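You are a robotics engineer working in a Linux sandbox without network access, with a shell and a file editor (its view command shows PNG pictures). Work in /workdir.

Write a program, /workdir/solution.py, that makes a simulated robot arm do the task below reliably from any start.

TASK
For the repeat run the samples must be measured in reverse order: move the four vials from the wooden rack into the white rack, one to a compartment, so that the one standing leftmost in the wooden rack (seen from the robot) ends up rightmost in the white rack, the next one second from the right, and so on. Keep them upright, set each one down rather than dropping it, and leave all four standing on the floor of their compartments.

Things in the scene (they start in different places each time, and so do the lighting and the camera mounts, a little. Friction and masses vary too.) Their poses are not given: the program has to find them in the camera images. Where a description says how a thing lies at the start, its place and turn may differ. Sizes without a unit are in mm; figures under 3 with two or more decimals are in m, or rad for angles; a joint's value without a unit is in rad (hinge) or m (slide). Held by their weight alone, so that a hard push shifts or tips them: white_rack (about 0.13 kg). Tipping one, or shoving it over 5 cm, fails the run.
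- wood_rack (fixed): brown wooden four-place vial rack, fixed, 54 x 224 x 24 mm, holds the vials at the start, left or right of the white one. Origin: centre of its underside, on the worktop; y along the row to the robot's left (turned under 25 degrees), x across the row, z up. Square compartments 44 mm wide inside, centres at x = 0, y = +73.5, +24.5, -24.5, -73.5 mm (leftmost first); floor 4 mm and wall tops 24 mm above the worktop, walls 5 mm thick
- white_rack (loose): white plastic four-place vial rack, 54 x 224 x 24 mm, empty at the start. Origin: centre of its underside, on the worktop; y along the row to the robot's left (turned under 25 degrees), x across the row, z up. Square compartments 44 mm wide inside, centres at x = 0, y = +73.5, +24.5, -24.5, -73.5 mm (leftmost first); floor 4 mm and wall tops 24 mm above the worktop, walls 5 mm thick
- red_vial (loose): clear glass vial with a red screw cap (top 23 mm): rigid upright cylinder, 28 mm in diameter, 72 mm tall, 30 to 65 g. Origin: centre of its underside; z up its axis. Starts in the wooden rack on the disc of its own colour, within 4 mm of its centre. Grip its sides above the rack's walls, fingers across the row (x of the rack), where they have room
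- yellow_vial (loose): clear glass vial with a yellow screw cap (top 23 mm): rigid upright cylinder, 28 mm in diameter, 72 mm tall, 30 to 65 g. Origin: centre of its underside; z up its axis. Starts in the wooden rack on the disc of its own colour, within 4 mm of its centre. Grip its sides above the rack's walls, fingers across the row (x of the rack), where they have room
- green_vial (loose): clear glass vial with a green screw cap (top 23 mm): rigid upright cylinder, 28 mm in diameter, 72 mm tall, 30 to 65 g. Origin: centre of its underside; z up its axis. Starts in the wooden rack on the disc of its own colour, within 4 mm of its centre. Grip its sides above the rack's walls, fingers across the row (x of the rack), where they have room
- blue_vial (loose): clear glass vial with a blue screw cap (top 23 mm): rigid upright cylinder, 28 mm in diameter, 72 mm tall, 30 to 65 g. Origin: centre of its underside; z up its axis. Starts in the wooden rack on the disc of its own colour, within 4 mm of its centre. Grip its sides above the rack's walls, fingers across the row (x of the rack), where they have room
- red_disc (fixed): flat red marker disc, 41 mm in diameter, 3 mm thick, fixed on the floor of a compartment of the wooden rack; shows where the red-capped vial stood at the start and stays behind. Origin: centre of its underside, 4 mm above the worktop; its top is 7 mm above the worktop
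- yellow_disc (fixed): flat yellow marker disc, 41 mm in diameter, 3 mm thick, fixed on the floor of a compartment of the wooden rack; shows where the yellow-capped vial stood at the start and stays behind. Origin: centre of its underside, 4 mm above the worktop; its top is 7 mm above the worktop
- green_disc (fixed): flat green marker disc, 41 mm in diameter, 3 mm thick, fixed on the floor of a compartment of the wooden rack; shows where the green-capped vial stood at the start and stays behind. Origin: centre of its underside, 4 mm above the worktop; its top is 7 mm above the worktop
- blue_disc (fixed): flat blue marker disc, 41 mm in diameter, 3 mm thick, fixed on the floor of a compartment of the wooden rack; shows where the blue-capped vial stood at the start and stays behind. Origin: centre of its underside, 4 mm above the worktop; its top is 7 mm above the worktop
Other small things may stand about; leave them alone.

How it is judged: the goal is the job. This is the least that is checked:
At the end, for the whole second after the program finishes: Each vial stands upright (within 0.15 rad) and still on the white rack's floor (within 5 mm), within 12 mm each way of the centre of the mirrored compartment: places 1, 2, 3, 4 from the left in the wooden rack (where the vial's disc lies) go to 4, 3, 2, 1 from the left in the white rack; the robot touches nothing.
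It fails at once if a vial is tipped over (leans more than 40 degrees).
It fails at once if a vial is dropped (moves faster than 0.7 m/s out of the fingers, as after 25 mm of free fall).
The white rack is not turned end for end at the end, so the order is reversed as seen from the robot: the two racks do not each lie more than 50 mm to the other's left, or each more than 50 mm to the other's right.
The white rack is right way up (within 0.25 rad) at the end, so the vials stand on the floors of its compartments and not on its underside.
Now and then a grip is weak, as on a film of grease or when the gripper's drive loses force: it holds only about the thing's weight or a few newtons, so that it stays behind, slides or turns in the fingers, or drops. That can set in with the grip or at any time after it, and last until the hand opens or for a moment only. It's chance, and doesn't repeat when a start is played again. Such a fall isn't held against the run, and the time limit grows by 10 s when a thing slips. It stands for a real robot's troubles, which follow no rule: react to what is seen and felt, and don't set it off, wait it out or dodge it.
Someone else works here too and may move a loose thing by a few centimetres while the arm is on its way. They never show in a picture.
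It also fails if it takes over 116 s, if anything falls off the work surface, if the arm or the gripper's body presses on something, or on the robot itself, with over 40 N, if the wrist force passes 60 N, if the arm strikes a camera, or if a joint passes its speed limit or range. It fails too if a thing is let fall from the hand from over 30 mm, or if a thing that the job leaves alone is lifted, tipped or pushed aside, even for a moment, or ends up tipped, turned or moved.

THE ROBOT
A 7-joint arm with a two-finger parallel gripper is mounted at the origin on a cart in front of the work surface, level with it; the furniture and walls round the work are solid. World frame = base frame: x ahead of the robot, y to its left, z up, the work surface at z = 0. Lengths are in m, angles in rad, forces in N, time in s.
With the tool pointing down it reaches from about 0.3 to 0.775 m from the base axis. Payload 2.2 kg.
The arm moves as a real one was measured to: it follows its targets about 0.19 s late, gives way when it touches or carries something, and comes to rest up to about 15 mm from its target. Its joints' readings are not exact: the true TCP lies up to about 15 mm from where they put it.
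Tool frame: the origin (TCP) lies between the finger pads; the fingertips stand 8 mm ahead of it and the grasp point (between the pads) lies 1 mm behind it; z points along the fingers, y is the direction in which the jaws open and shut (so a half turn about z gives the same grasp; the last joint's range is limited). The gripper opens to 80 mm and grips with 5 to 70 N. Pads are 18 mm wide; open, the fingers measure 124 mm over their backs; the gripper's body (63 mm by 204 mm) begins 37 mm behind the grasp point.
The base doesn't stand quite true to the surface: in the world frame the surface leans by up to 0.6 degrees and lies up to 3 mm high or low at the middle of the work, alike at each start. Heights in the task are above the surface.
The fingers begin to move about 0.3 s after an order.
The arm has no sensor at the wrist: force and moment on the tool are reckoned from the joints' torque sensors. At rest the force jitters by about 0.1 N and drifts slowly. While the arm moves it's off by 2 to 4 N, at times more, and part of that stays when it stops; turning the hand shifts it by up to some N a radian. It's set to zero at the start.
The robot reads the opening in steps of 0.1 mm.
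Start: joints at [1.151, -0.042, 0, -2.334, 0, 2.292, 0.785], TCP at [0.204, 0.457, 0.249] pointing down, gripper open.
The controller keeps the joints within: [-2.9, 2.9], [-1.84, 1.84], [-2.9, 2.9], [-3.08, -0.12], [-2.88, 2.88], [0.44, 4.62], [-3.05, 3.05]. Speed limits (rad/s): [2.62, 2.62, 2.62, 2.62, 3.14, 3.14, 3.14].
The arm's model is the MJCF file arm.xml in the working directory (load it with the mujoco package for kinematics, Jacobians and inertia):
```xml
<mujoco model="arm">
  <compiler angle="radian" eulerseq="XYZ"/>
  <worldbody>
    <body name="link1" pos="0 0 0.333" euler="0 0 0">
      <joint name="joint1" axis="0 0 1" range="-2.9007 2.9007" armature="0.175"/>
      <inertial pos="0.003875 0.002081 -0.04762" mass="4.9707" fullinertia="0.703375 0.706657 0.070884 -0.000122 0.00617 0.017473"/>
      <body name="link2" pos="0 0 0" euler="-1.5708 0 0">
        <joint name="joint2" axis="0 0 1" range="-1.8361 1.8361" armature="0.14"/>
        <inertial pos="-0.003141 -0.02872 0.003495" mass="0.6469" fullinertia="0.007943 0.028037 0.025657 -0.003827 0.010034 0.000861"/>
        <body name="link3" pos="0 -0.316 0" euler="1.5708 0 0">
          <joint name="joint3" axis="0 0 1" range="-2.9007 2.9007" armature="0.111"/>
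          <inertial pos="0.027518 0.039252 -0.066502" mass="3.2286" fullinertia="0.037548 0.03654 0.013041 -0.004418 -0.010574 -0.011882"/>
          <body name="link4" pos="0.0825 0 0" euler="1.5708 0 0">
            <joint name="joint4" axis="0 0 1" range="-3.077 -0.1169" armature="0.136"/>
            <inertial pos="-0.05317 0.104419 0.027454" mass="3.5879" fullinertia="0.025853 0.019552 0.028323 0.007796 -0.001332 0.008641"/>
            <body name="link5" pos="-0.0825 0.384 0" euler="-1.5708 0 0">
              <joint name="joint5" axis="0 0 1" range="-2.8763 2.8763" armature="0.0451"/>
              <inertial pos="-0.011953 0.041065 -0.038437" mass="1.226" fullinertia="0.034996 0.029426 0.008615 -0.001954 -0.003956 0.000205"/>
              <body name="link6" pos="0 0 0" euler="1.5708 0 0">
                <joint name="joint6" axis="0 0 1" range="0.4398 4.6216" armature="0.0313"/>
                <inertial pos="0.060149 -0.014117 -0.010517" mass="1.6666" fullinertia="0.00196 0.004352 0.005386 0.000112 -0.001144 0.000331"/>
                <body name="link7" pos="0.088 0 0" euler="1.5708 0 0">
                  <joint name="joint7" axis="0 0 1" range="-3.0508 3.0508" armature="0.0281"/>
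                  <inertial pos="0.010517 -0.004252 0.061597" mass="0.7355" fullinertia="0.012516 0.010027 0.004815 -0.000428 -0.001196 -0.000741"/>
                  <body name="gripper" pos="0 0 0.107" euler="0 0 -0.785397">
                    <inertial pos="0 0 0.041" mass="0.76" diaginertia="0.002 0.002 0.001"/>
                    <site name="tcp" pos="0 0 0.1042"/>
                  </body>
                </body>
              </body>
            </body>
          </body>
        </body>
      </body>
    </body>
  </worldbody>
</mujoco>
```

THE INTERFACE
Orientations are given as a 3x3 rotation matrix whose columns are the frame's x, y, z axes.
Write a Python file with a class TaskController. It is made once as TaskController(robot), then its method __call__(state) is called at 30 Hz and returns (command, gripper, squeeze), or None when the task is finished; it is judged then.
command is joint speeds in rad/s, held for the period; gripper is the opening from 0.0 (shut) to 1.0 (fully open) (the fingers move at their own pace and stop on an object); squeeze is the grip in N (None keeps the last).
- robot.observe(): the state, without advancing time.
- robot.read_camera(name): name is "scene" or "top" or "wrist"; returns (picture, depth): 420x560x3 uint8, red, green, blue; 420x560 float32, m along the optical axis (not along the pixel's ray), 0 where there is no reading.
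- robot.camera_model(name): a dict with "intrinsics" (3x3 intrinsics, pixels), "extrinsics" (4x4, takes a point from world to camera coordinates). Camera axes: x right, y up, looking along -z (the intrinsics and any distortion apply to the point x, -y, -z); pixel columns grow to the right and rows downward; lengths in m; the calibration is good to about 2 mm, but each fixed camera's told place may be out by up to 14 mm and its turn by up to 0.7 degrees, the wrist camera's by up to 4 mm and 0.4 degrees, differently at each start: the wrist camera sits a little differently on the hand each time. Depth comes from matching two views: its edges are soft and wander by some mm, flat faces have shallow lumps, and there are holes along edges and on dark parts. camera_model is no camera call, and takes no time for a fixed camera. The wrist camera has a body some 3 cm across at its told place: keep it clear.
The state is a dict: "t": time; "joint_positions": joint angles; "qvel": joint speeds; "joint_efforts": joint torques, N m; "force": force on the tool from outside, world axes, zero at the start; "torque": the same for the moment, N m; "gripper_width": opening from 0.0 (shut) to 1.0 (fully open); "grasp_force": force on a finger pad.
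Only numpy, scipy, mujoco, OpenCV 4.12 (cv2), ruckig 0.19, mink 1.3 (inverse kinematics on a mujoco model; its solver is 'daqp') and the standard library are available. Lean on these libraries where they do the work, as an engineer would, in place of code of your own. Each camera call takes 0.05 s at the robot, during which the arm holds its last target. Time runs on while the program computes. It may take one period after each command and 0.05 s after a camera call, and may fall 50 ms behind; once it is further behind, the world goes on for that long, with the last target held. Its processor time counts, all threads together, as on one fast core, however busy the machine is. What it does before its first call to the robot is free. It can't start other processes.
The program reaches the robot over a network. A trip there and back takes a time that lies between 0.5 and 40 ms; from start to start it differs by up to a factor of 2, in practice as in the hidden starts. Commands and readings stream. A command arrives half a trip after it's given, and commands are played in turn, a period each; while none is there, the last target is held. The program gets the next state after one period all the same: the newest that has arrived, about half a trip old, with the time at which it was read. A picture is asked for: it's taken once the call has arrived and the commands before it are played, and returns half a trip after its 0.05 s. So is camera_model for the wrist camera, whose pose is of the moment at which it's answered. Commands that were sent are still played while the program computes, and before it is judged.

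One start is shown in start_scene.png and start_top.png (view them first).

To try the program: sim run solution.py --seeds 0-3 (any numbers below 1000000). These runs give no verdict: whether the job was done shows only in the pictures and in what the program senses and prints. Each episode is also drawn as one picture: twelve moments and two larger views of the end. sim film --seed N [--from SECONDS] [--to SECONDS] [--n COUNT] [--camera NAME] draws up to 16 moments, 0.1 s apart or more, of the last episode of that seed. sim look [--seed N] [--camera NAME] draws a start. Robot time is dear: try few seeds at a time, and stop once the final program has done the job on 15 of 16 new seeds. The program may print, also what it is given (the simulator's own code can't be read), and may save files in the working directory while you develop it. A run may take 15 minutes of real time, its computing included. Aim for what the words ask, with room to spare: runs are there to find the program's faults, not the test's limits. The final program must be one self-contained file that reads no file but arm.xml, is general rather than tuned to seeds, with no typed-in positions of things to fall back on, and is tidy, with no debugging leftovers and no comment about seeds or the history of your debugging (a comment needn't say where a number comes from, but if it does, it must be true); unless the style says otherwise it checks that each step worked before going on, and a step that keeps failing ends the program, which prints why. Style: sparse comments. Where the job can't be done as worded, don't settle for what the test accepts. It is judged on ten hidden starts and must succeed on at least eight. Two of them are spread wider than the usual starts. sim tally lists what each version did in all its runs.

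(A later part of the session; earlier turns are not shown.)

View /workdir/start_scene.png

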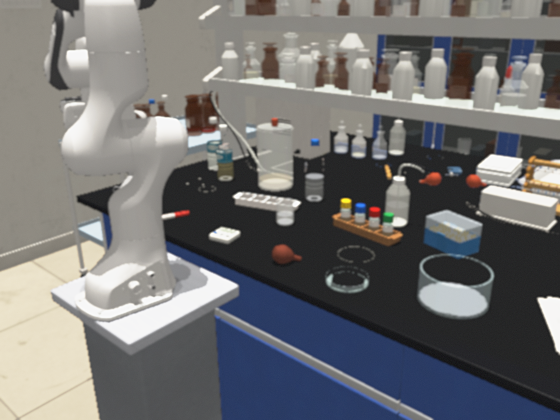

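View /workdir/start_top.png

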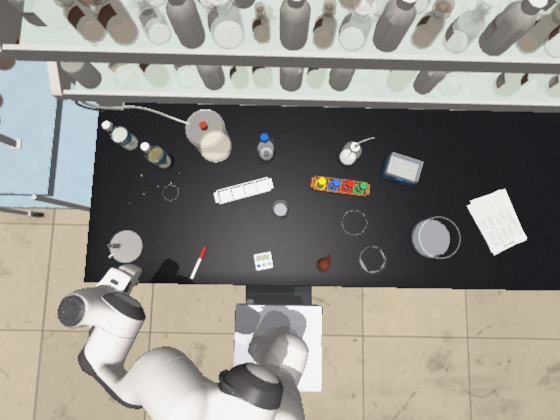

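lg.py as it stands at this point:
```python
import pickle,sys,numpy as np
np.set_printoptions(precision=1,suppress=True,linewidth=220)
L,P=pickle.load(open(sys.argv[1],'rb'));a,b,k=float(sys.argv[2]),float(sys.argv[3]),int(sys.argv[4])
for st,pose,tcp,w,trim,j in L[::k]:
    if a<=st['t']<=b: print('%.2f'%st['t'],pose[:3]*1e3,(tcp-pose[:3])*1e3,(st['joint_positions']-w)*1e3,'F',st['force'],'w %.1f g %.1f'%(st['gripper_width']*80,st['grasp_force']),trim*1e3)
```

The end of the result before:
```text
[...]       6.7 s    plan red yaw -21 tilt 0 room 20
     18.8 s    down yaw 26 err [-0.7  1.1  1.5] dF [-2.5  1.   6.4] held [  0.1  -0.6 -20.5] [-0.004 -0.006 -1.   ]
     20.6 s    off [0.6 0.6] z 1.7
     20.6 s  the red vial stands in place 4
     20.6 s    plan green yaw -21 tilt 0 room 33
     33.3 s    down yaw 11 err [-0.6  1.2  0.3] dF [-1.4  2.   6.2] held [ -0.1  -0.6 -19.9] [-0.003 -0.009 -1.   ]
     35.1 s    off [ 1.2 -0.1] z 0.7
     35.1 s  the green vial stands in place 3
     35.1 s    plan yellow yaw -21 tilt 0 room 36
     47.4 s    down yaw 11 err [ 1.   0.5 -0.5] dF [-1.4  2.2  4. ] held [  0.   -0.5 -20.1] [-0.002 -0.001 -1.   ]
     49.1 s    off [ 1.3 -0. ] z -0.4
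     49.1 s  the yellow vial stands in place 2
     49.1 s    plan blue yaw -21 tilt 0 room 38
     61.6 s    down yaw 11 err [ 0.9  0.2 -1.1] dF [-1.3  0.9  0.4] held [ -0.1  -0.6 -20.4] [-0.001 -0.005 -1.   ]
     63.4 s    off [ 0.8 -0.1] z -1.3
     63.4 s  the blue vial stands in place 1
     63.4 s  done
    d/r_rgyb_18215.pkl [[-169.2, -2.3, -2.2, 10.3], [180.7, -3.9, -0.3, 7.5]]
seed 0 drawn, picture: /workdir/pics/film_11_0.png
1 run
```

```bash
cd /workdir; python lg.py d/r_rgyb_18215.pkl 20 35.2 3 | cut -c1-150
```

View /workdir/pics/film_11_0.png

```bash
cd /workdir; sim run dev.py --seeds 3-6
```

```text
20.08 [ 568.7 -240.6  122.3] [  3.4  -0.7 -10.5] [ 0.9 27.6  0.  12.8  1.7 16.5 -3.5] F [-5.7  0.9 -0.3] w 46.0 g 0.0 [-0.8 -1.7 -0.1 -1.5 -2.3 -1.   
20.18 [ 568.7 -240.6  122.3] [ 4. -1. -2.] [ 0.9 12.1  0.  12.8  1.7  3.9 -3.5] F [-5.6 -1.2  0.4] w 46.0 g 0.0 [-0.9 -3.6 -0.1 -3.6 -2.4 -1.4  3.7]
20.28 [ 568.7 -240.6  122.3] [ 4.  -1.   0.3] [ 0.9  7.5  0.  12.5  1.7 -0.1 -3.5] F [-5.9 -1.8 -0.7] w 46.0 g 0.0 [-1.1 -5.4 -0.1 -7.  -2.8 -1.2  4.6
20.38 [ 568.7 -240.6  122.3] [ 2.4 -0.3 -1.1] [ 0.9  7.4  0.   8.8  1.7 -0.2 -3.5] F [-5.4 -2.6 -0.9] w 46.0 g 0.0 [ -1.4  -7.5  -0.1 -10.1  -3.3  -0.
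20.48 [ 568.7 -240.6  122.3] [ 0.3  0.6 -3.1] [ 0.9  7.4  0.   3.8  1.7 -0.2 -3.5] F [-3.8 -1.4 -1.2] w 46.0 g 0.0 [ -1.6  -9.6  -0.1 -11.7  -3.8  -0.
20.64 [ 568.6 -240.3  122.3] [-0.2  0.5 -3.5] [ 0.4  7.3  0.   2.8  1.7 -0.4 -4.4] F [-3.8 -1.5 -1.3] w 46.0 g 0.0 [ -1.9 -11.8  -0.1 -12.4  -4.3  -0.
20.74 [ 568.4 -236.   122.3] [ 0.3 -3.9 -2.6] [ -5.9  10.5   0.   10.5   1.7  -3.6 -18.9] F [-4.1 -1.  -0.4] w 46.0 g 0.0 [ -2.2 -13.6  -0.1 -13.1  -4
20.84 [ 567.7 -223.2  122.2] [  1.4 -16.7  -1.5] [-24.7  21.5   0.   32.5   1.8 -12.6 -58.1] F [-5.1 -1.7 -0.2] w 46.0 g 0.0 [ -2.1 -14.   -0.1 -13.  
20.94 [ 566.5 -201.5  122.1] [  3.5 -37.    0.1] [ -54.9   39.3    0.2   66.8    2.   -26.8 -117.6] F [-5.8 -1.6 -1.3] w 46.0 g 0.0 [ -1.5 -11.1  -0.1
21.04 [ 564.8 -171.3  121.9] [  6.1 -58.9   0.8] [ -90.5   58.8    1.4  102.3    2.2  -44.  -187.6] F [-5.9 -3.5 -0.6] w 46.0 g 0.0 [-1.  -8.2 -0.1 -7
21.14 [ 562.9 -136.7  121.7] [  9.4 -75.1  -0. ] [-120.6   73.3    3.9  124.3    2.2  -53.4 -246.1] F [-4.8 -1.9 -0.1] w 46.0 g 0.0 [-0.7 -6.1 -0.1 -5
21.24 [ 561.  -101.8  121.4] [ 12.9 -81.3  -1.8] [-136.9   79.1    7.   127.9    2.   -52.  -278. ] F [-5.1 -2.  -0.1] w 46.0 g 0.0 [-0.5 -4.5 -0.1 -4
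21.34 [559.  -66.8 121.2] [ 15.6 -79.9  -3.4] [-141.6   76.9    9.8  118.5    1.8  -45.6 -290.6] F [-3.9 -0.9  0.1] w 46.0 g 0.0 [-0.3 -3.3 -0.1 -3.2 
21.44 [557.1 -31.9 121. ] [ 16.8 -75.9  -4.1] [-141.    68.9   11.7  102.2    1.3  -38.  -294.3] F [-5.8  0.9 -1.6] w 46.0 g 0.0 [-0.2 -2.4 -0.  -2.4 
21.54 [555.2   3.1 120.8] [ 16.6 -72.7  -4.1] [-140.1   57.1   12.4   82.4    0.8  -30.4 -295.6] F [-3.3  0.1 -0.7] w 46.0 g 0.0 [-0.2 -1.8 -0.  -1.8 
21.64 [553.2  38.  120.5] [ 15.5 -71.4  -3.6] [-140.9   43.3   12.8   61.     0.1  -23.1 -296.7] F [-3.6  2.1 -1.4] w 46.0 g 0.0 [-0.1 -1.4 -0.  -1.3 
21.74 [551.3  73.  120.3] [ 14.1 -71.4  -2.9] [-142.6   28.6   13.    38.9   -0.5  -15.7 -297.4] F [-2.5  1.7 -0.3] w 46.0 g 0.0 [-0.1 -1.  -0.  -1.  
21.84 [549.4 107.9 120.1] [ 13.  -71.8  -2.2] [-143.8   14.6   13.1   18.    -1.2   -8.9 -297.1] F [-4.   0.7 -1. ] w 46.0 g 0.0 [-0.  -0.8 -0.  -0.8 
21.94 [547.5 142.  119.9] [ 11.6 -71.4  -2. ] [-142.1    1.2   13.2   -3.4   -1.8   -0.9 -292.2] F [-2.   1.2 -0.4] w 46.0 g 0.0 [-0.  -0.6 -0.  -0.6 
22.04 [545.9 170.4 119.7] [  7.9 -65.4  -1.7] [-129.2  -13.4   13.3  -26.7   -2.3    8.  -266. ] F [-1.8  0.7 -0.4] w 46.0 g 0.0 [-0.  -0.4 -0.  -0.4 
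22.14 [544.8 190.  119.5] [  3.4 -51.6  -0.6] [-102.2  -24.2   13.3  -41.9   -2.6   15.4 -212.5] F [-1.4  0.5 -0.3] w 46.0 g 0.0 [ 0.  -0.3 -0.  -0.3 
22.24 [544.2 200.6 119.5] [  0.  -32.2   0.7] [ -67.   -26.1   13.3  -42.3   -2.7   19.9 -143.5] F [-2.7  1.7  0.5] w 46.0 g 0.0 [ 0.  -0.2 -0.  -0.2 
22.34 [544.1 203.4 119.5] [ -2.2 -12.3   1.3] [-32.6 -19.7  13.3 -31.4  -2.8  20.8 -74.1] F [-1.7  1.7 -0.3] w 46.0 g 0.0 [ 0.  -0.1 -0.1 -0.1 -0.  -0
22.44 [544.1 203.5 119.5] [-3.2  0.9  0.9] [-10.5 -11.2  13.3 -19.2  -2.8  18.9 -26.4] F [-0.9  1.5 -0.2] w 46.0 g 0.0 [ 0.  -0.  -0.2  0.  -0.  -0.2 
22.54 [544.1 203.5 119.5] [-2.7  5.1 -0. ] [ -4.   -4.9  13.3 -11.6  -2.7  17.6  -6. ] F [-0.7  1.  -0.6] w 46.0 g 0.0 [-0.   0.2 -0.8  0.5  0.1 -0.9 
22.64 [544.1 203.5 119.5] [-1.3  3.6 -0.8] [-4.  -1.2 10.2 -7.9 -2.8 16.6 -1. ] F [-1.2  0.1 -1.3] w 46.0 g 0.0 [ 0.3  0.4 -2.7  1.8  0.6 -3.7 -0.4]
22.74 [544.1 203.5 119.5] [-0.   0.3 -1.2] [-4.   0.5  4.4 -5.3 -2.7 12.7 -0.7] F [-0.3  0.3 -1.5] w 46.0 g 0.0 [ 1.2  0.3 -4.4  3.3  1.3 -7.5 -0.6]
22.84 [544.1 203.5 119.5] [ 0.8 -2.3 -0.9] [-4.   0.8  0.  -2.5 -2.8  6.4 -0.7] F [-0.8  1.4  0.1] w 46.0 g 0.0 [  2.3   0.   -4.7   4.2   2.2 -10.   
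22.94 [544.  203.5 119.5] [ 1.5 -2.  -0. ] [-3.8  0.9 -0.6  0.  -2.7  2.8 -0.7] F [-0.6  1.5 -0.1] w 46.0 g 0.0 [  3.4  -0.3  -4.6   4.4   3.  -11.   
23.11 [543.1 203.  119.4] [ 2.1 -0.7  0.1] [-1.6  3.1 -0.6  4.7 -2.8  0.8 -0.4] F [-0.8 -0.4  0.2] w 46.0 g 0.0 [  4.1  -0.5  -4.4   4.2   3.8 -11.8  
23.21 [543.  202.9 116.7] [ 2.  -0.2  2.7] [-0.7 -2.1 -0.6  5.2 -2.8 -5.2  0.1] F [-1.2  0.6 -0.2] w 46.0 g 0.0 [  4.4  -0.8  -4.2   3.8   4.6 -12.4  
23.31 [543.  202.9 108.3] [ 1.8 -0.3 10.7] [ -0.6 -18.8  -0.6   4.5  -2.7 -22.2   0.2] F [-0.9  0.8  0. ] w 46.0 g 0.0 [  4.4  -1.4  -3.9   2.8   5.1 
23.41 [543.  202.9  98.3] [ 0.9 -0.6 18.2] [ -0.6 -35.8  -0.6   3.   -2.8 -41.9   0.2] F [-0.8  0.7 -0.2] w 46.0 g 0.0 [ 3.9 -1.4 -3.2  1.8  4.7 -9.8 
23.51 [543.  202.9  88.3] [-0.5 -1.1 23.1] [ -0.6 -48.1  -0.6   0.8  -2.7 -58.6   0.2] F [-1.2  0.7  0.5] w 46.0 g 0.0 [ 3.  -0.9 -2.5  1.2  3.8 -6.8 
23.61 [543.  202.9  78.3] [-0.2 -1.  25.7] [ -0.6 -54.8  -0.6  -2.2  -2.8 -59.9   0.2] F [-1.3 -1.2 -1.3] w 46.0 g 0.0 [ 2.3 -0.4 -1.9  0.8  3.  -4.5 
23.71 [543.  202.9  69.7] [ 0.5 -0.7 25.4] [ -0.6 -55.   -0.6  -5.4  -2.7 -51.7   0.2] F [-1.3 -0.7 -0.2] w 46.0 g 0.0 [ 1.8  0.  -1.4  0.6  2.3 -2.9 
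23.81 [543.  202.9  66.5] [ 0.3 -0.8 18.5] [ -0.6 -41.3  -0.6  -6.7  -2.8 -34.5   0.2] F [-0.5  0.8 -0.4] w 46.0 g 0.0 [ 1.3  0.3 -1.   0.4  1.8 -1.9 
23.91 [543.  202.9  66.4] [-0.2 -1.   9. ] [ -0.6 -21.2  -0.6  -5.5  -2.8 -16.2   0.2] F [-1.4  1.4 -1.4] w 46.0 g 0.0 [ 1.1  0.7 -0.8  0.5  1.5 -1.2 
24.01 [543.  202.9  66.4] [-0.3 -1.   2.3] [-0.6 -6.3 -0.6 -2.1 -2.8 -6.   0.2] F [-0.9  0.2 -1.9] w 46.0 g 0.0 [ 1.   1.1 -0.6  0.7  1.6 -0.6 -0.1]
24.11 [543.  202.9  66.4] [ 0.3 -0.8 -0.2] [-0.6  1.1 -0.6  1.9 -2.7 -3.1  0.2] F [-0.1  0.  -1.8] w 46.0 g 0.0 [ 1.1  0.7 -0.4  0.4  2.3 -0.  -0.1]
24.21 [543.  202.9  66.4] [ 1.3 -0.4  0. ] [-0.6  2.4 -0.6  4.8 -2.8 -3.1  0.2] F [ 0.1 -0.1 -0.8] w 46.0 g 0.0 [ 1.3 -0.2 -0.2 -0.8  3.1  0.7 -0.2]
24.31 [543.  202.9  66.4] [ 2.3 -0.   0.8] [-0.6  2.4 -0.6  6.8 -2.8 -3.1  0.2] F [ 0.1 -0.6 -0.5] w 46.0 g 0.0 [ 1.5 -1.  -0.  -2.7  3.9  1.5 -0.2]
24.41 [543.  202.9  66.4] [2.4 0.  0.8] [-0.6  2.4 -0.6  7.1 -2.8 -3.1  0.2] F [ 0.1 -0.8 -0.3] w 46.0 g 0.0 [ 1.6 -1.7  0.1 -4.8  4.7  2.4 -0.3]
24.51 [543.  202.9  66.4] [2.4 0.  0.8] [-0.6  2.4 -0.6  7.1 -2.8 -3.1  0.2] F [-0.2 -0.7 -0.2] w 46.0 g 0.0 [ 1.8 -2.5  0.3 -6.9  5.5  3.3 -0.4]
24.61 [543.  202.9  66.4] [2.4 0.  0.8] [-0.6  2.4 -0.6  7.1 -2.8 -3.1  0.2] F [-0.1 -0.4 -0.2] w 46.0 g 0.0 [ 2.  -3.2  0.5 -9.   6.4  4.3 -0.4]
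24.71 [543.  202.9  66.4] [2.4 0.  0.8] [-0.6  2.4 -0.6  7.1 -2.8 -3.1  0.2] F [-0.4 -0.4 -0.3] w 46.0 g 0.0 [  2.2  -3.9   0.7 -11.2   7.2   5.2  -0.
24.81 [543.  202.9  66.4] [2.4 0.  0.8] [-0.6  2.4 -0.6  7.1 -2.8 -3.1  0.3] F [-0.6 -0.3 -0.1] w 46.0 g 0.0 [  2.4  -4.6   0.8 -13.3   8.    6.1  -0.
24.91 [543.  202.9  66.4] [2.4 0.  0.8] [-0.6  2.4 -0.5  7.  -2.8 -3.1  0.4] F [-0.6 -0.3 -0.1] w 46.0 g 0.0 [  2.6  -5.4   1.  -15.4   8.9   7.   -0.
25.01 [543.  202.9  66.4] [2.1 0.1 0.7] [-0.6  2.4 -0.3  6.6 -2.6 -3.1  0.5] F [-0.2 -0.6 -0.3] w 46.0 g 0.0 [  2.8  -6.1   1.1 -17.4   9.7   7.9  -0.
25.17 [543.  202.9  66.4] [1.3 0.1 0.1] [-0.6  2.4  0.1  5.  -1.8 -3.1  0.5] F [-0.3  0.  -0.9] w 46.0 g 0.0 [  3.   -6.8   1.1 -19.1  10.3   8.8  -1.
25.27 [543.  202.9  66.4] [ 0.9  0.  -0.2] [-0.6  2.4  0.1  4.3 -1.6 -3.1  0.5] F [-0.8 -0.3 -1.1] w 46.0 g 0.0 [  3.1  -7.5   1.1 -20.4  10.8   9.8  
25.37 [543.  202.9  66.4] [ 0.9 -0.  -0.2] [-0.6  2.4  0.1  4.2 -1.5 -3.1  0.5] F [-0.7 -0.1 -0.9] w 46.0 g 0.0 [  3.3  -8.2   1.1 -21.7  11.2  10.7  
25.47 [543.  202.9  66.4] [ 0.9  0.  -0.2] [-0.6  2.4  0.1  4.2 -1.2 -3.1  0.5] F [-0.6 -0.1 -0.9] w 45.3 g 0.0 [  3.5  -9.    1.  -23.   11.6  11.6  
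25.57 [543.  202.9  66.4] [ 0.8  0.  -0.2] [-0.6  2.4  0.2  4.1 -1.  -3.1  0.6] F [-0.7 -0.3 -0.9] w 37.6 g 0.0 [  3.7  -9.7   1.  -24.2  11.9  12.5  
25.67 [543.  202.9  66.4] [ 0.8  0.  -0.3] [-0.6  2.4  0.2  3.8 -0.8 -2.6  0.5] F [-0.5 -0.2 -0.6] w 27.9 g 0.1 [  3.9 -10.4   0.9 -25.4  12.2  13.4  
25.77 [543.  202.9  66.4] [ 0.8  0.1 -0.3] [-0.6  2.4  0.3  3.6 -0.8 -1.9  0.5] F [-0.9 -0.3  0.6] w 27.3 g 25.0 [  4.1 -11.1   0.8 -26.5  12.4  14.  
25.87 [543.  202.9  67.4] [ 0.8  0.1 -1.3] [-0.6  4.7  0.3  4.  -0.7 -0.1  0.5] F [-1.1 -0.3  0.8] w 27.3 g 25.0 [  4.3 -11.9   0.8 -27.6  12.7  14.5 
25.97 [543.  202.9  74.3] [ 0.8  0.1 -8.2] [-0.6 20.1  0.3  6.7 -0.6 12.7  0.6] F [-1.  -0.4  0.9] w 27.3 g 25.0 [  4.5 -12.6   0.7 -28.6  12.9  15.1 
26.07 [543.  202.9  88.2] [  0.7   0.1 -22.1] [-0.6 50.7  0.3 10.9 -0.5 39.1  0.5] F [-0.4  0.  -0.2] w 27.3 g 25.0 [  4.2 -12.5   0.6 -27.   11.9  13
26.17 [543.  202.9 104.2] [ -0.3  -0.2 -37.1] [-0.6 80.6  0.4  9.7 -0.4 70.1  0.5] F [-0.9 -0.5 -2. ] w 27.3 g 25.0 [  3.3 -10.2   0.4 -21.    9.2  10
26.27 [543.  202.9 120.2] [ -0.6  -0.3 -46.8] [-0.6 99.4  0.4  7.8 -0.4 90.2  0.5] F [-1.5  0.1 -3.6] w 27.3 g 25.0 [  2.5  -8.1   0.3 -15.7   6.9   7
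26.37 [543.  202.9 136. ] [  0.3  -0.  -49.6] [ -0.6 104.3   0.4   7.   -0.4  95.1   0.5] F [-1.4 -0.2 -1.7] w 27.3 g 25.0 [  1.8  -6.4   0.2 -11.7   
26.47 [543.  202.9 148.4] [  1.3   0.4 -44.5] [-0.6 93.   0.4  5.  -0.4 86.4  0.6] F [-0.  -0.2 -1.5] w 27.3 g 25.0 [ 1.4 -5.2  0.2 -8.7  3.8  3.4 -0.
26.57 [543.  202.9 153.1] [  2.5   0.8 -30.1] [-0.6 64.2  0.4  4.4 -0.4 62.   0.5] F [-1.4 -0.  -1.1] w 27.3 g 25.0 [ 1.  -4.2  0.1 -6.6  2.8  2.2 -0.
26.67 [543.  202.9 153.5] [  4.    1.4 -12.9] [-0.6 31.7  0.4  6.4 -0.4 34.4  0.6] F [-0.8  1.1 -0.4] w 27.3 g 25.0 [ 0.8 -3.6  0.1 -5.1  2.1  1.2 -0.
26.77 [543.  202.9 153.5] [ 5.   1.7 -1.1] [-0.6  9.6  0.4  7.2 -0.4 17.7  0.5] F [-0.2 -0.1  0.2] w 27.3 g 25.0 [ 0.7 -3.4  0.  -4.8  1.7 -0.1 -0.4]
26.87 [543.  202.9 153.5] [5.  1.7 3.1] [-0.6  1.2  0.4  7.2 -0.4 10.6  0.5] F [-1.2 -0.7 -0.3] w 27.3 g 25.0 [ 0.8 -3.2 -0.1 -6.1  1.7 -2.1 -0.5]
26.97 [543.  202.9 153.5] [3.8 1.3 2.6] [-0.6  1.   0.4  6.8 -0.4  5.2  0.5] F [-1.2  0.1 -1. ] w 27.3 g 25.0 [ 0.9 -3.1 -0.2 -8.   1.8 -3.9 -0.6]
27.07 [543.  202.9 153.5] [2.1 0.6 1.4] [-0.6  1.   0.4  5.  -0.4  0.4  0.5] F [-0.2  0.5 -1.8] w 27.3 g 25.0 [ 1.1 -3.3 -0.3 -9.7  1.9 -4.3 -0.8]
27.17 [543.  202.9 153.5] [0.9 0.2 0.4] [-0.6  1.   0.4  2.9 -0.4  0.1  0.7] F [ 0.   0.9 -1.3] w 27.3 g 25.0 [  1.3  -3.6  -0.4 -10.7   2.   -4.3  -1
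27.32 [543.1 200.5 153.5] [0.8 2.5 0.3] [ 3.3  2.8  0.4  5.1 -0.4 -0.9  7.9] F [ 0.2  1.1 -1.5] w 27.3 g 25.0 [  1.5  -3.9  -0.5 -11.4   2.2  -4.3  -1
27.43 [543.5 190.8 153.5] [ 0.3 12.2  0.2] [19.3 10.   0.4 16.  -0.4 -4.9 38. ] F [ 0.5  1.2 -0.8] w 27.3 g 25.0 [  1.6  -4.1  -0.6 -11.9   2.2  -4.3 
27.52 [544.2 172.1 153.6] [-1.8 29.1 -1.6] [ 48.6  22.8   0.3  31.5  -0.3 -11.9  93.1] F [-1.   1.9 -0.4] w 27.3 g 25.0 [  1.2  -3.6  -0.6 -10.    1.9
27.62 [545.3 144.4 153.7] [-3.1 49.9 -3.9] [ 85.7  39.   -0.4  51.   -0.1 -20.5 157.5] F [-2.4  2.1 -2. ] w 27.3 g 25.0 [ 0.8 -2.8 -0.4 -7.5  1.4 -2.5
27.73 [546.7 110.6 153.9] [-1.7 68.7 -5.6] [120.6  53.4  -2.2  69.    0.1 -28.2 216.3] F [-2.6  1.3 -1. ] w 27.3 g 25.0 [ 0.5 -2.1 -0.3 -5.5  1.  -1.8
27.82 [548.1  75.6 154.1] [ 1.3 78.6 -6.5] [141.9  58.7  -5.1  74.3   0.4 -29.2 251.4] F [-1.2  3.  -2.1] w 27.3 g 25.0 [ 0.3 -1.6 -0.2 -4.1  0.8 -1.3
27.93 [549.5  40.7 154.2] [ 4.2 79.8 -6.6] [148.9  54.8  -8.2  67.1   0.6 -25.2 264.6] F [-2.7  1.3 -1.8] w 27.3 g 25.0 [ 0.2 -1.2 -0.1 -3.   0.6 -0.9
28.02 [550.9   5.7 154.4] [ 5.9 76.6 -6.1] [147.6  44.5 -10.7  52.2   0.9 -19.5 266.5] F [-0.6  0.3 -0.6] w 27.3 g 25.0 [ 0.1 -0.9 -0.1 -2.3  0.4 -0.6
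28.12 [552.3 -29.3 154.6] [ 6.  73.4 -5.3] [144.1  30.7 -11.8  33.3   1.2 -13.3 264.8] F [-2.8  1.3  0.2] w 27.3 g 25.0 [ 0.1 -0.7 -0.1 -1.7  0.3 -0.5
28.23 [553.7 -64.2 154.8] [ 5.7 71.9 -4.2] [141.7  16.2 -12.1  14.    1.4  -7.1 263. ] F [-1.6 -0.4 -0.7] w 27.3 g 25.0 [ 0.1 -0.6 -0.  -1.3  0.2 -0.3
28.32 [555.1 -99.2 154.9] [ 3.7 71.8 -4.1] [140.5   0.6 -12.2 -10.    1.6   1.5 261.3] F [-1.7  0.2  0.4] w 27.3 g 25.0 [ 0.  -0.4 -0.  -1.   0.2 -0.2
28.43 [ 556.4 -133.1  155.1] [-0.  71.4 -4. ] [137.  -18.9 -12.3 -40.3   1.7  12.8 255.6] F [-2.9  1.1  0.4] w 27.3 g 25.0 [ 0.  -0.3  0.  -0.7  0.1 -
28.52 [ 557.5 -160.9  155.2] [-3.2 65.2 -2.6] [122.8 -36.5 -12.3 -64.6   1.8  24.2 230.7] F [-4.1  0.1 -0.8] w 27.3 g 25.0 [-0.  -0.2  0.  -0.5  0.1 -
28.62 [ 558.3 -179.9  155.3] [-4.4 51.  -0.7] [ 95.7 -43.5 -12.4 -72.    1.8  32.8 182.8] F [-3.  -0.  -0.9] w 27.3 g 25.0 [-0.  -0.2  0.  -0.4  0.1 -
28.73 [ 558.7 -189.9  155.4] [-5.  31.4  0.4] [ 61.6 -38.2 -12.4 -61.6   1.8  32.2 122.6] F [-4.1 -0.5 -0.6] w 27.3 g 25.0 [-0.  -0.1  0.  -0.2  0.  -
28.82 [ 558.8 -192.3  155.4] [-5.  11.7  0.4] [ 28.9 -24.7 -12.4 -40.7   1.8  25.7  63.3] F [-5.5 -0.8 -1.3] w 27.3 g 25.0 [-0.  -0.   0.1 -0.1  0.  -
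28.93 [ 558.8 -192.4  155.4] [-4.2 -1.2 -0.4] [  8.5 -11.4 -12.4 -22.2   1.9  20.2  24. ] F [-4.  -1.5 -0.1] w 27.3 g 25.0 [ 0.   0.1  0.2  0.1 -0.  -
29.02 [ 558.8 -192.4  155.4] [-2.9 -5.2 -1.5] [  2.8  -2.7 -12.4 -11.8   1.9  17.7   7.7] F [-4.2 -0.5 -0.7] w 27.3 g 25.0 [ 0.1  0.2  1.   0.8 -0.1 -
29.12 [ 558.8 -192.4  155.4] [-1.3 -3.5 -2.4] [ 2.8  1.5 -9.  -7.2  1.9 16.   4.2] F [-4.7 -0.9  0. ] w 27.3 g 25.0 [-0.1 -0.1  3.1  2.1 -0.5 -4.6 -0.
29.23 [ 558.8 -192.4  155.4] [-0.   0.1 -2.3] [ 2.8  2.7 -2.8 -4.4  1.9 11.4  4. ] F [-4.9 -0.3 -1.5] w 27.3 g 25.0 [-0.7 -0.9  4.4  3.4 -1.  -8.2 -1.
29.32 [ 558.8 -192.4  155.4] [ 1.1  2.7 -1.6] [ 2.8  2.7  1.8 -1.2  1.9  5.5  3.9] F [-4.2 -0.1 -1. ] w 27.3 g 25.0 [ -1.5  -1.8   4.2   4.   -1.6 -10
29.43 [ 558.8 -192.4  155.4] [ 1.7  2.1 -0.5] [2.5 2.6 2.2 1.2 1.9 2.8 3.1] F [-4.3 -0.2 -1.5] w 27.3 g 25.0 [ -2.2  -2.6   3.5   3.8  -2.1 -11.3  -3.
29.76 [ 559.5 -192.8  155.3] [ 0.4  0.7 -0.4] [-1.3  0.6  2.2 -0.7  3.1  2.8 -0.4] F [-4.1  0.2 -1.8] w 27.3 g 25.0 [ -1.7  -3.4   2.9   3.1  -2.7 -12
29.86 [ 559.5 -192.9  152. ] [0.3 0.8 2.8] [-1.3 -5.3  2.2 -0.   3.2 -4.1 -0.5] F [-4.1  0.4 -1.7] w 27.3 g 25.0 [ -1.3  -4.1   2.2   2.6  -3.3 -12.8 
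29.96 [ 559.5 -192.9  143.3] [ 0.3  0.8 11.5] [ -1.3 -21.6   2.2   1.7   3.3 -22.1  -0.6] F [-4.3  0.5 -1.7] w 27.3 g 25.0 [ -0.9  -4.2   1.5   2.5  -
30.06 [ 559.5 -192.9  133.3] [ 0.1  0.8 20.7] [ -1.3 -39.4   2.2   3.    3.4 -42.5  -0.7] F [-4.  -0.4 -1. ] w 27.3 g 25.0 [ -0.6  -3.2   1.    2.1  -
30.16 [ 559.5 -192.9  123.3] [-1.   1.2 25.9] [ -1.3 -50.5   2.2   3.5   3.5 -61.1  -0.8] F [-3.5  0.6  0.3] w 27.3 g 25.0 [-0.4 -2.   0.7  1.6 -3.  -
30.26 [ 559.5 -192.9  113.3] [-1.4  1.4 26.4] [ -1.2 -52.5   2.2   3.2   3.6 -66.7  -0.9] F [-4.3  0.2  0.5] w 27.3 g 25.0 [-0.2 -1.1  0.5  1.1 -2.4 -
30.36 [ 559.5 -192.9  103.5] [-1.4  1.4 24.1] [ -1.2 -48.5   2.2   2.2   3.7 -62.8  -1. ] F [-3.6 -0.  -1.7] w 27.3 g 25.0 [-0.1 -0.6  0.3  0.7 -1.9 -
30.46 [ 559.5 -192.9   97.2] [-1.2  1.3 18. ] [ -1.2 -37.    2.2   1.1   3.8 -49.6  -1.1] F [-3.7 -0.6 -0.6] w 27.3 g 25.0 [-0.1 -0.3  0.1  0.5 -1.6 -
30.56 [ 559.5 -192.9   96.2] [-1.   1.3  8.3] [ -1.2 -17.5   2.2   0.9   3.8 -27.7  -1.1] F [-4.5 -0.9 -0.9] w 27.3 g 25.0 [-0.  -0.3  0.   0.3 -1.3 -
30.66 [ 559.5 -192.9   96.2] [-1.   1.3  0.7] [ -1.2  -2.4   2.2   0.9   3.8 -11.3  -1.1] F [-4.8  0.1 -0.8] w 27.3 g 25.0 [ 0.1 -0.5 -0.2  0.1 -1.3 -
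30.76 [ 559.5 -192.9   96.2] [-1.1  1.3 -2.5] [-1.2  4.2  2.2  0.9  3.8 -4.4 -1.1] F [-5.1  0.5  0.3] w 27.3 g 25.0 [ 0.3 -1.8 -0.6 -0.1 -2.   0.4 -0.
30.86 [ 559.5 -192.9   96.2] [-0.5  1.1 -2.3] [-1.2  4.7  2.2  1.7  3.8 -2.5 -1.1] F [-4.5  0.2  0.5] w 27.3 g 25.0 [ 0.7 -3.4 -1.2 -0.5 -3.1  0.9  0.
30.96 [ 559.5 -192.9   96.2] [ 1.   0.6 -1.1] [-1.2  4.7  2.2  5.   3.8 -2.3 -1.1] F [-5.3 -0.2  0. ] w 27.3 g 25.0 [ 1.  -4.9 -1.9 -1.7 -4.2  1.5  0.
31.06 [ 559.5 -192.9   96.2] [ 1.9  0.1 -0.3] [-1.2  4.7  2.   7.   3.8 -2.3 -1.1] F [-4.2 -0.7 -0.3] w 27.3 g 25.0 [ 1.4 -6.3 -2.5 -3.6 -5.3  2.2  0.
31.16 [ 559.5 -192.9   96.2] [ 1.9 -0.1 -0.3] [-1.2  4.7  1.7  7.1  3.8 -2.3 -1.1] F [-4.3 -0.5 -0.1] w 27.3 g 25.0 [ 1.8 -7.7 -3.1 -5.7 -6.5  2.9  1.
31.26 [ 559.5 -192.9   96.2] [ 1.8 -0.2 -0.3] [-1.2  4.7  1.4  7.1  3.4 -2.3 -1.1] F [-3.9 -0.6 -0.8] w 27.3 g 25.0 [ 2.1 -9.1 -3.5 -7.9 -7.6  3.5  1.
31.36 [ 559.5 -192.9   96.2] [ 1.8 -0.4 -0.3] [-1.2  4.7  1.3  7.1  2.6 -2.3 -1.1] F [-3.9 -0.6 -0.8] w 27.3 g 25.0 [  2.5 -10.5  -3.9 -10.   -8.4   4
31.46 [ 559.5 -192.9   96.2] [ 1.8 -0.4 -0.3] [-1.2  4.7  1.3  7.1  2.  -2.3 -1.1] F [-4.  -0.5 -0.8] w 27.3 g 25.0 [  2.8 -11.9  -4.3 -12.1  -9.1   4
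31.56 [ 559.5 -192.9   96.2] [ 1.7 -0.4 -0.3] [-1.2  4.7  1.2  7.1  1.6 -2.3 -1.1] F [-4.  -0.5 -0.6] w 27.3 g 25.0 [  3.2 -13.3  -4.7 -14.2  -9.6   5
31.66 [ 559.5 -192.9   96.2] [ 1.7 -0.5 -0.3] [-1.2  4.7  1.2  7.1  1.3 -2.3 -1.1] F [-4.1 -0.5 -0.6] w 27.3 g 25.0 [  3.6 -14.7  -5.  -16.4 -10.    6
31.76 [ 559.5 -192.9   96.2] [ 1.7 -0.6 -0.3] [-1.2  4.7  1.1  7.1  1.1 -2.3 -1.1] F [-4.2 -0.4 -0.7] w 27.3 g 25.0 [  3.9 -16.1  -5.4 -18.5 -10.3   7
32.08 [ 559.5 -192.6   96.2] [ 1.6 -0.9 -0.3] [-1.7  4.8  0.9  7.3  0.7 -2.5 -1.7] F [-3.7 -0.5 -0.4] w 27.3 g 25.0 [  4.3 -17.5  -5.7 -20.6 -10.6   7
32.17 [ 559.6 -191.8   95.7] [ 1.5 -1.7  0.1] [-3.   4.3  0.9  8.   1.  -3.8 -3.1] F [-3.7 -0.6 -0.4] w 27.3 g 25.0 [  4.7 -18.9  -6.  -22.7 -10.8   8
32.27 [ 559.6 -191.8   92.6] [ 1.2 -1.5  2.9] [-2.8 -2.2  0.9  6.4  0.6 -9.7 -3.2] F [-3.6 -0.5  0. ] w 27.3 g 25.0 [  5.1 -20.2  -6.2 -24.6 -10.9   9
32.38 [ 559.6 -191.8   89.1] [ 0.3 -0.5  5.4] [ -1.6  -9.7   1.    3.    0.4 -15.8  -3.2] F [-4.4  0.3  0.3] w 27.3 g 25.0 [  5.4 -20.7  -6.3 -25.2 -1
32.48 [ 559.6 -191.8   85.6] [0.  0.5 8.1] [ -0.2 -17.1   0.9  -1.1   0.5 -17.8  -3.3] F [-4.4  0.  -1.4] w 27.3 g 25.0 [  4.9 -18.4  -5.8 -22.8  -9.5
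32.58 [ 559.6 -191.8   82.1] [ 0.2  0.8 11.1] [  0.4 -24.2   1.   -4.2   0.5 -18.5  -3.3] F [-4.3 -0.6 -1.1] w 27.3 g 25.0 [  4.2 -14.9  -5.1 -19.5  -
32.67 [ 559.6 -191.8   78.6] [ 0.6  0.7 13.1] [  0.4 -28.3   1.   -5.4   0.5 -19.1  -3.4] F [-4.6 -1.   0.3] w 27.3 g 25.0 [  3.5 -11.1  -4.5 -16.2  -
32.77 [ 559.6 -191.8   75.1] [ 0.4  0.7 13. ] [  0.4 -28.9   0.9  -6.6   0.6 -18.5  -3.4] F [-4.9 -0.4  1.2] w 27.3 g 25.0 [  2.9  -7.7  -3.9 -13.3  -
32.88 [ 559.6 -191.8   71.6] [-0.2  1.  11.5] [  0.4 -26.7   1.   -7.9   0.7 -16.5  -3.5] F [-6.3 -0.3 -0.2] w 27.3 g 25.0 [  2.4  -5.   -3.5 -10.6  -
32.98 [ 559.6 -191.8   68.1] [-0.9  1.2  9.6] [  0.4 -24.    0.9  -9.4   0.7 -13.9  -3.5] F [-4.8 -0.2  0.8] w 27.3 g 25.0 [ 2.  -3.1 -3.1 -8.2 -4.5  
33.08 [ 559.6 -191.8   64.8] [-1.5  1.4  8.3] [  0.4 -22.2   0.9 -10.5   0.7 -11.9  -3.6] F [-4.3  0.4  0.4] w 27.3 g 25.0 [ 1.7 -1.8 -2.7 -6.  -3.9  
33.17 [ 559.6 -191.8   63.8] [-1.4  1.4  5.6] [  0.4 -16.1   1.   -8.9   0.8  -7.8  -3.6] F [-3.8  0.1  0.1] w 27.3 g 25.0 [ 1.3 -0.8 -2.4 -4.1 -3.4  
33.27 [ 559.6 -191.8   63.8] [-0.9  1.2  2.8] [ 0.4 -8.8  0.9 -5.5  0.8 -3.9 -3.6] F [-3.6  0.  -0.9] w 27.3 g 25.0 [ 1.1  0.2 -2.2 -2.7 -3.1  3.8  3.
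33.38 [ 559.6 -191.8   66.2] [0.3 0.9 0.3] [ 0.5 -0.9  0.9 -0.9  0.7  0.9 -3.5] F [-3.2  0.8  0. ] w 27.3 g 25.0 [ 0.9  1.3 -2.4 -1.9 -3.1  4.1  4.5]
33.48 [ 559.6 -191.8   66.2] [1.  0.6 0.6] [ 0.4 -0.2  0.9  1.1  0.7  0.9 -3.6] F [-4.   0.8 -0.6] w 27.3 g 25.0 [ 0.8  2.2 -2.6 -1.8 -3.2  4.3  5.2]
33.58 [ 559.6 -191.8   66.2] [1.5 0.4 0.9] [ 0.5 -0.2  0.9  2.1  0.7  0.9 -3.6] F [-4.3  0.9 -1.2] w 27.3 g 25.0 [ 0.7  2.5 -2.8 -2.3 -3.4  4.3  6.2]
33.67 [ 559.6 -191.8   66.2] [1.5 0.4 1. ] [ 0.4 -0.2  0.9  2.2  0.7  0.9 -3.6] F [-4.2  0.8 -0.8] w 30.1 g 0.0 [ 0.5  2.7 -3.1 -2.9 -3.6  4.1  7.2]
33.77 [ 559.6 -191.8   66.2] [1.5 0.4 1. ] [ 0.4 -0.2  0.9  2.2  0.7  0.9 -3.6] F [-4.4  0.8 -0.8] w 38.8 g 0.0 [ 0.4  2.7 -3.4 -3.5 -3.8  3.9  8.3]
33.88 [ 559.6 -191.8   66.5] [1.5 0.4 0.7] [ 0.5  0.5  0.9  2.3  0.7  1.4 -3.5] F [-4.4  0.6 -0.7] w 45.1 g 0.0 [ 0.2  2.8 -3.6 -4.2 -4.   3.6  9.4]
33.98 [ 559.6 -191.8   70.8] [ 1.5  0.4 -3.7] [ 0.4 10.   0.9  4.1  0.7  9.2 -3.5] F [-4.4  0.4 -0.8] w 45.9 g 0.0 [ 0.1  2.9 -3.9 -4.8 -4.3  3.4 10.4
34.08 [ 559.6 -191.8   82.9] [  1.5   0.2 -15.7] [ 0.4 36.3  0.6  8.3  0.5 31.2 -3.3] F [-4.5  0.6 -0.6] w 46.0 g 0.0 [-0.   2.6 -4.  -5.3 -4.3  2.8 1
34.17 [ 559.6 -191.8   98.6] [  1.    0.2 -31.5] [ 0.4 69.6  0.3 12.2  0.3 58.6 -3.1] F [-4.2  0.6 -0.7] w 46.0 g 0.0 [-0.   1.5 -3.2 -4.6 -3.5  1.8  
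34.27 [ 559.6 -191.8  113.1] [  0.4   0.3 -43. ] [ 0.3 92.7  0.2 14.   0.1 75.5 -2.9] F [-4.2  0.7 -1.4] w 46.0 g 0.0 [-0.   0.6 -2.4 -3.6 -2.7  1.   
34.38 [ 559.6 -191.8  120.9] [  1.    0.1 -40.6] [ 0.3 87.8  0.2 14.3  0.  68.6 -2.8] F [-3.6 -0.7 -1.3] w 46.0 g 0.0 [-0.  -0.1 -1.8 -2.8 -2.   0.4  
34.48 [ 559.6 -191.8  122.3] [  2.2  -0.4 -26.5] [ 0.3 60.2  0.2 14.3  0.  42.4 -2.8] F [-5.   0.2  0.4] w 46.0 g 0.0 [-0.  -0.8 -1.3 -2.3 -1.5 -0.1  
34.58 [ 559.6 -191.8  122.3] [  3.5  -0.8 -11.8] [ 0.3 31.9  0.2 14.3  0.  18.  -2.8] F [-4.  -0.   0.8] w 46.0 g 0.0 [-0.  -2.  -1.1 -2.5 -1.1 -0.7  
34.67 [ 559.6 -191.8  122.3] [ 4.3 -1.1 -2.9] [ 0.3 14.9  0.2 14.3  0.   4.7 -2.8] F [-4.9  1.3  2.4] w 46.0 g 0.0 [-0.1 -4.2 -1.  -4.7 -1.  -1.2  3.3
34.77 [ 559.6 -191.8  122.3] [ 4.2 -1.1 -0.2] [ 0.3  8.9  0.2 13.1  0.   0.7 -2.8] F [-4.1 -0.   0.5] w 46.0 g 0.0 [-0.2 -6.5 -1.  -8.3 -1.  -1.2  4. 
34.88 [ 559.6 -191.8  122.3] [ 2.4 -0.5 -1.5] [ 0.3  8.3  0.2  8.8  0.   0.7 -2.8] F [-3.9  0.1 -0.6] w 46.0 g 0.0 [ -0.3  -8.8  -1.1 -11.4  -1.   -1.
34.98 [ 559.6 -191.8  122.3] [ 0.1  0.3 -3.5] [ 0.3  8.3  0.2  3.6  0.   0.7 -2.8] F [-3.8  0.5 -1. ] w 46.0 g 0.0 [ -0.4 -11.3  -1.1 -12.9  -1.   -1.
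35.14 [ 559.5 -191.5  122.3] [-0.4  0.2 -3.7] [-0.1  7.9  0.2  2.5  0.   0.5 -3.8] F [-3.8  0.6 -1.6] w 46.0 g 0.0 [ -0.5 -13.6  -1.2 -13.6  -1.   -1.
```

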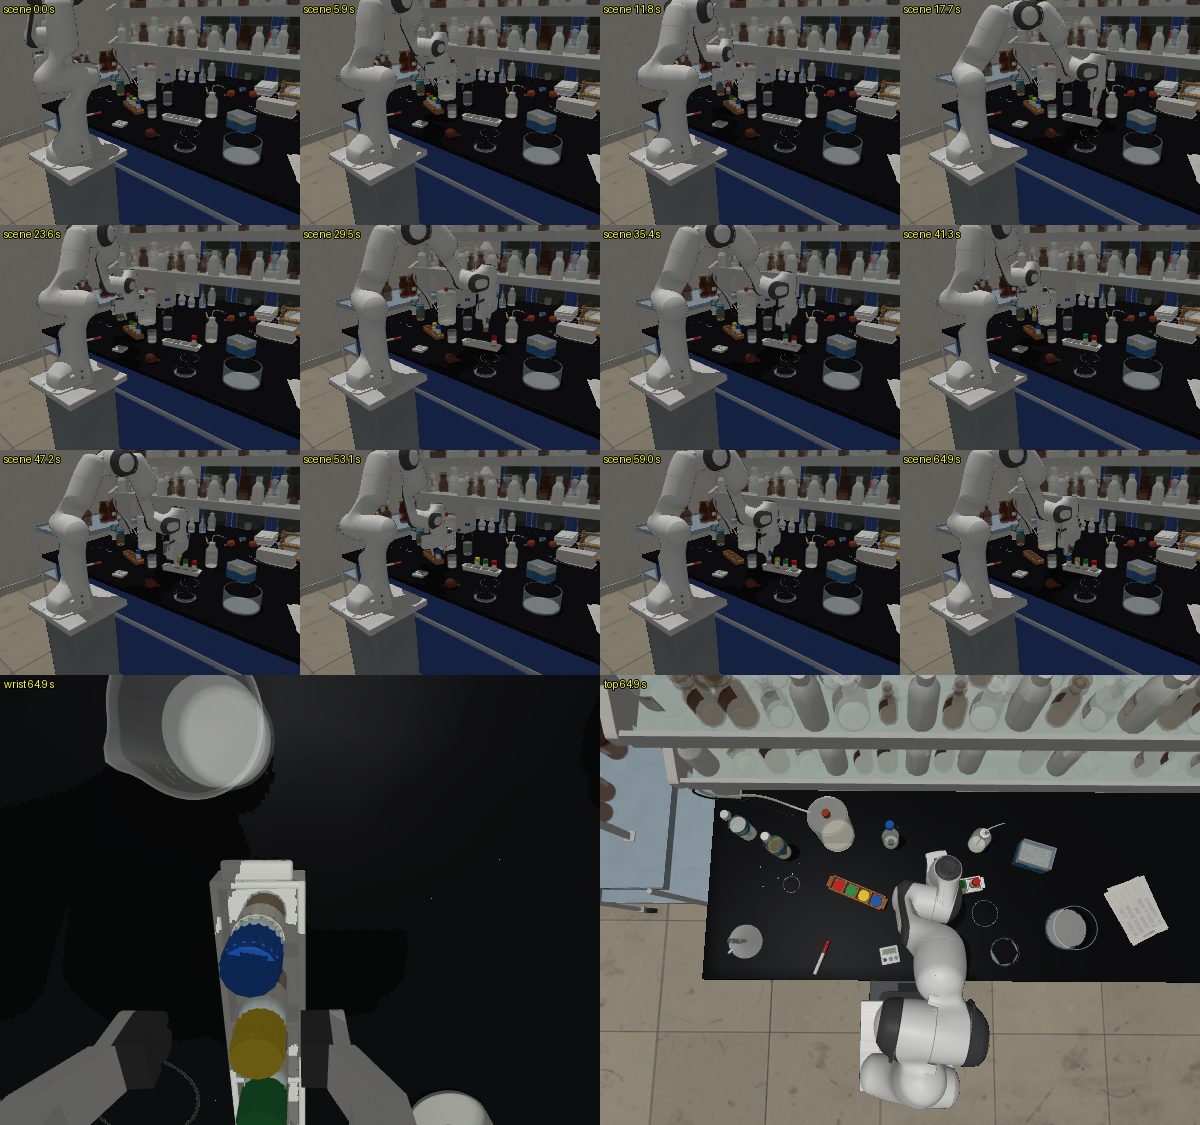

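```text
seed 3: ran (70.58 s, 3.02 s of it while the program computed)
  peaks (forces smoothed over 0.04 s; joint_speed as a share of its limit): {'wrist_N': 6.18, 'joint_speed': 0.33}; upsets: ['white_rack was moved 25 mm at 2.0 s']
  printed:
      1.2 s  order in the wooden rack: red, blue, yellow, green
      5.8 s    plan red yaw 5 tilt 0 room 37
     18.4 s    down yaw -15 err [1.9 0.1 0.7] dF [ 1.8 -0.8  4.1] held [ -0.4  -0.6 -20.9] [ 0.013 -0.012 -1.   ]
     20.1 s    off [ 1.5 -0. ] z 1.2
     20.1 s  the red vial stands in place 4
     20.1 s    plan blue yaw 5 tilt 0 room 29
     37.3 s    down yaw -15 err [1.1 0.9 0.3] dF [-0.5  0.9  2.9] held [  1.   -0.4 -20.2] [ 0.013  0.    -1.   ]
     39.1 s    off [0.4 0.5] z 0.5
     39.1 s  the blue vial stands in place 3
     39.1 s    plan yellow yaw 5 tilt 0 room 19
     52.2 s    down yaw -15 err [ 1.4 -0.1 -0.1] dF [-0.7  1.1  1.9] held [  1.3  -0.5 -18.1] [ 0.016  0.002 -1.   ]
     54.0 s    off [ 1.3 -0.2] z 0.2
     54.0 s  the yellow vial stands in place 2
     54.0 s    plan green yaw 5 tilt 0 room 21
     67.4 s    down yaw -15 err [ 1.3 -0.2 -0.6] dF [-1.1 -0.8  0.5] held [  1.3  -0.7 -20.5] [ 0.016 -0.011 -1.   ]
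     69.1 s    off [1.2 0.1] z -0.6
     69.1 s  the green vial stands in place 1
     69.1 s  done
    d/r_rbyg_18312.pkl [[-228.9, 2.5, 10.1, 10.8], [226.4, 2.5, 10.1, 6.1]]
seed 4: ran (68.09 s, 3.49 s of it while the program computed)
  peaks (forces smoothed over 0.04 s; joint_speed as a share of its limit): {'wrist_N': 4.69, 'joint_speed': 0.35}
  printed:
      1.2 s  order in the wooden rack: blue, green, yellow, red
      7.8 s    plan blue yaw -18 tilt 0 room 24
     21.2 s    down yaw -9 err [1.1 1.3 1.3] dF [-2.1  0.6  3.1] held [ -0.1  -0.9 -20.8] [-0.006 -0.016 -1.   ]
     23.0 s    off [0.2 1.5] z 1.4
     23.0 s  the blue vial stands in place 4
     23.0 s    plan green yaw -18 tilt 0 room 20
     37.4 s    down yaw -34 err [0.6 1.6 0.3] dF [0.5 1.  1. ] held [ -0.5  -0.6 -20.1] [-0.004 -0.007 -1.   ]
     39.2 s    off [0.5 1.2] z 0.5
     39.2 s  the green vial stands in place 3
     39.2 s    plan yellow yaw -18 tilt 24 room 20
    Stopped: cannot set the yellow vial down in the white rack
    d/r_bgyr_18318.pkl [[-260.9, 15.6, -6.9, 11.8], [298.5, 12.5, -2.5, 6.7]]
seed 5: ran (87.17 s, 3.85 s of it while the program computed)
  peaks (forces smoothed over 0.04 s; joint_speed as a share of its limit): {'wrist_N': 5.08, 'joint_speed': 0.26}
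  printed:
      1.2 s  order in the wooden rack: green, blue, yellow, red
      6.1 s    plan green yaw -9 tilt 0 room 37
     18.8 s    down yaw -20 err [1.1 0.2 0.5] dF [-0.4  0.6  2.4] held [ -0.   -0.8 -21.1] [ 0.01  -0.018 -1.   ]
     20.6 s    off [ 0.7 -0. ] z 0.8
     20.6 s  the green vial stands in place 4
     20.6 s    plan blue yaw -9 tilt 0 room 29
     35.2 s    down yaw -20 err [0.6 0.3 0.4] dF [0.1 0.5 2. ] held [  0.1  -0.7 -20.6] [ 0.008 -0.013 -1.   ]
     37.0 s    off [0.3 0. ] z 0.6
     37.0 s  the blue vial stands in place 3
     37.0 s    plan yellow yaw -9 tilt 0 room 29
     50.6 s    down yaw -20 err [0.3 0.2 0.2] dF [1.2 1.3 2.3] held [  1.2  -0.6 -20.3] [ 0.011 -0.007 -1.   ]
     52.4 s    off [0.3 0.1] z 0.5
     52.4 s  the yellow vial stands in place 2
     52.4 s    plan red yaw -9 tilt 0 room 32
     84.0 s    down yaw -21 err [-0.5  0.2  0.4] dF [-3.2 -1.2 10.5] held [  0.2  -0.5 -20.5] [ 0.009 -0.01  -1.   ]
     85.8 s    off [0.2 1. ] z 0.7
     85.8 s  the red vial stands in place 1
     85.8 s  done
    d/r_gbyr_18334.pkl [[-238.3, 6.4, -2.3, 10.6], [323.9, 3.4, 1.9, 6.6]]
seed 6: ran (69.73 s, 2.74 s of it while the program computed)
  peaks (forces smoothed over 0.04 s; joint_speed as a share of its limit): {'wrist_N': 4.17, 'joint_speed': 0.66}
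  printed:
      1.3 s  order in the wooden rack: red, yellow, blue, green
      6.8 s    plan red yaw -35 tilt -24 room 18
     19.8 s    down yaw 43 err [ 0.8 -0.1  1.3] dF [-0.  -0.9  6.2] held [ 2.9 -0.5 -9. ] [ 0.394 -0.003 -0.919]
     21.6 s    off [0.5 0.1] z 1.2
     21.6 s  the red vial stands in place 4
     21.6 s    plan yellow yaw -20 tilt 0 room 20
     35.4 s    down yaw -7 err [-1.6  0.6  0.5] dF [-3.9  3.9 11.3] held [ -0.1  -0.7 -20.4] [-0.001 -0.01  -1.   ]
     37.1 s    off [0.9 0.2] z 0.6
     37.1 s  the yellow vial stands in place 3
     37.1 s    plan blue yaw -5 tilt 0 room 31
     50.6 s    down yaw -7 err [-1.4  0.4 -0.3] dF [-0.3 -0.   6.3] held [  0.2  -0.7 -20.4] [ 0.002 -0.007 -1.   ]
     52.4 s    off [1.7 0.2] z -0.1
     52.4 s  the blue vial stands in place 2
     52.4 s    plan green yaw -5 tilt 0 room 22
     66.6 s    down yaw -7 err [ 0.6 -0.  -0.7] dF [ 1.3 -0.4  1.1] held [ -0.7  -0.7 -20.9] [ 0.006 -0.015 -1.   ]
     68.4 s    off [1.1 0. ] z -0.6
     68.4 s  the green vial stands in place 1
     68.4 s  done
    d/r_rybg_18314.pkl [[-116.2, 3.4, 2.8, 9.7], [170.3, 6.6, 4.3, 7.4]]
seed 3 drawn, picture: /workdir/pics/film_15_3.png
seed 4 drawn, picture: /workdir/pics/film_15_4.png
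seed 5 drawn, picture: /workdir/pics/film_15_5.png
seed 6 drawn, picture: /workdir/pics/film_15_6.png
4 run
```

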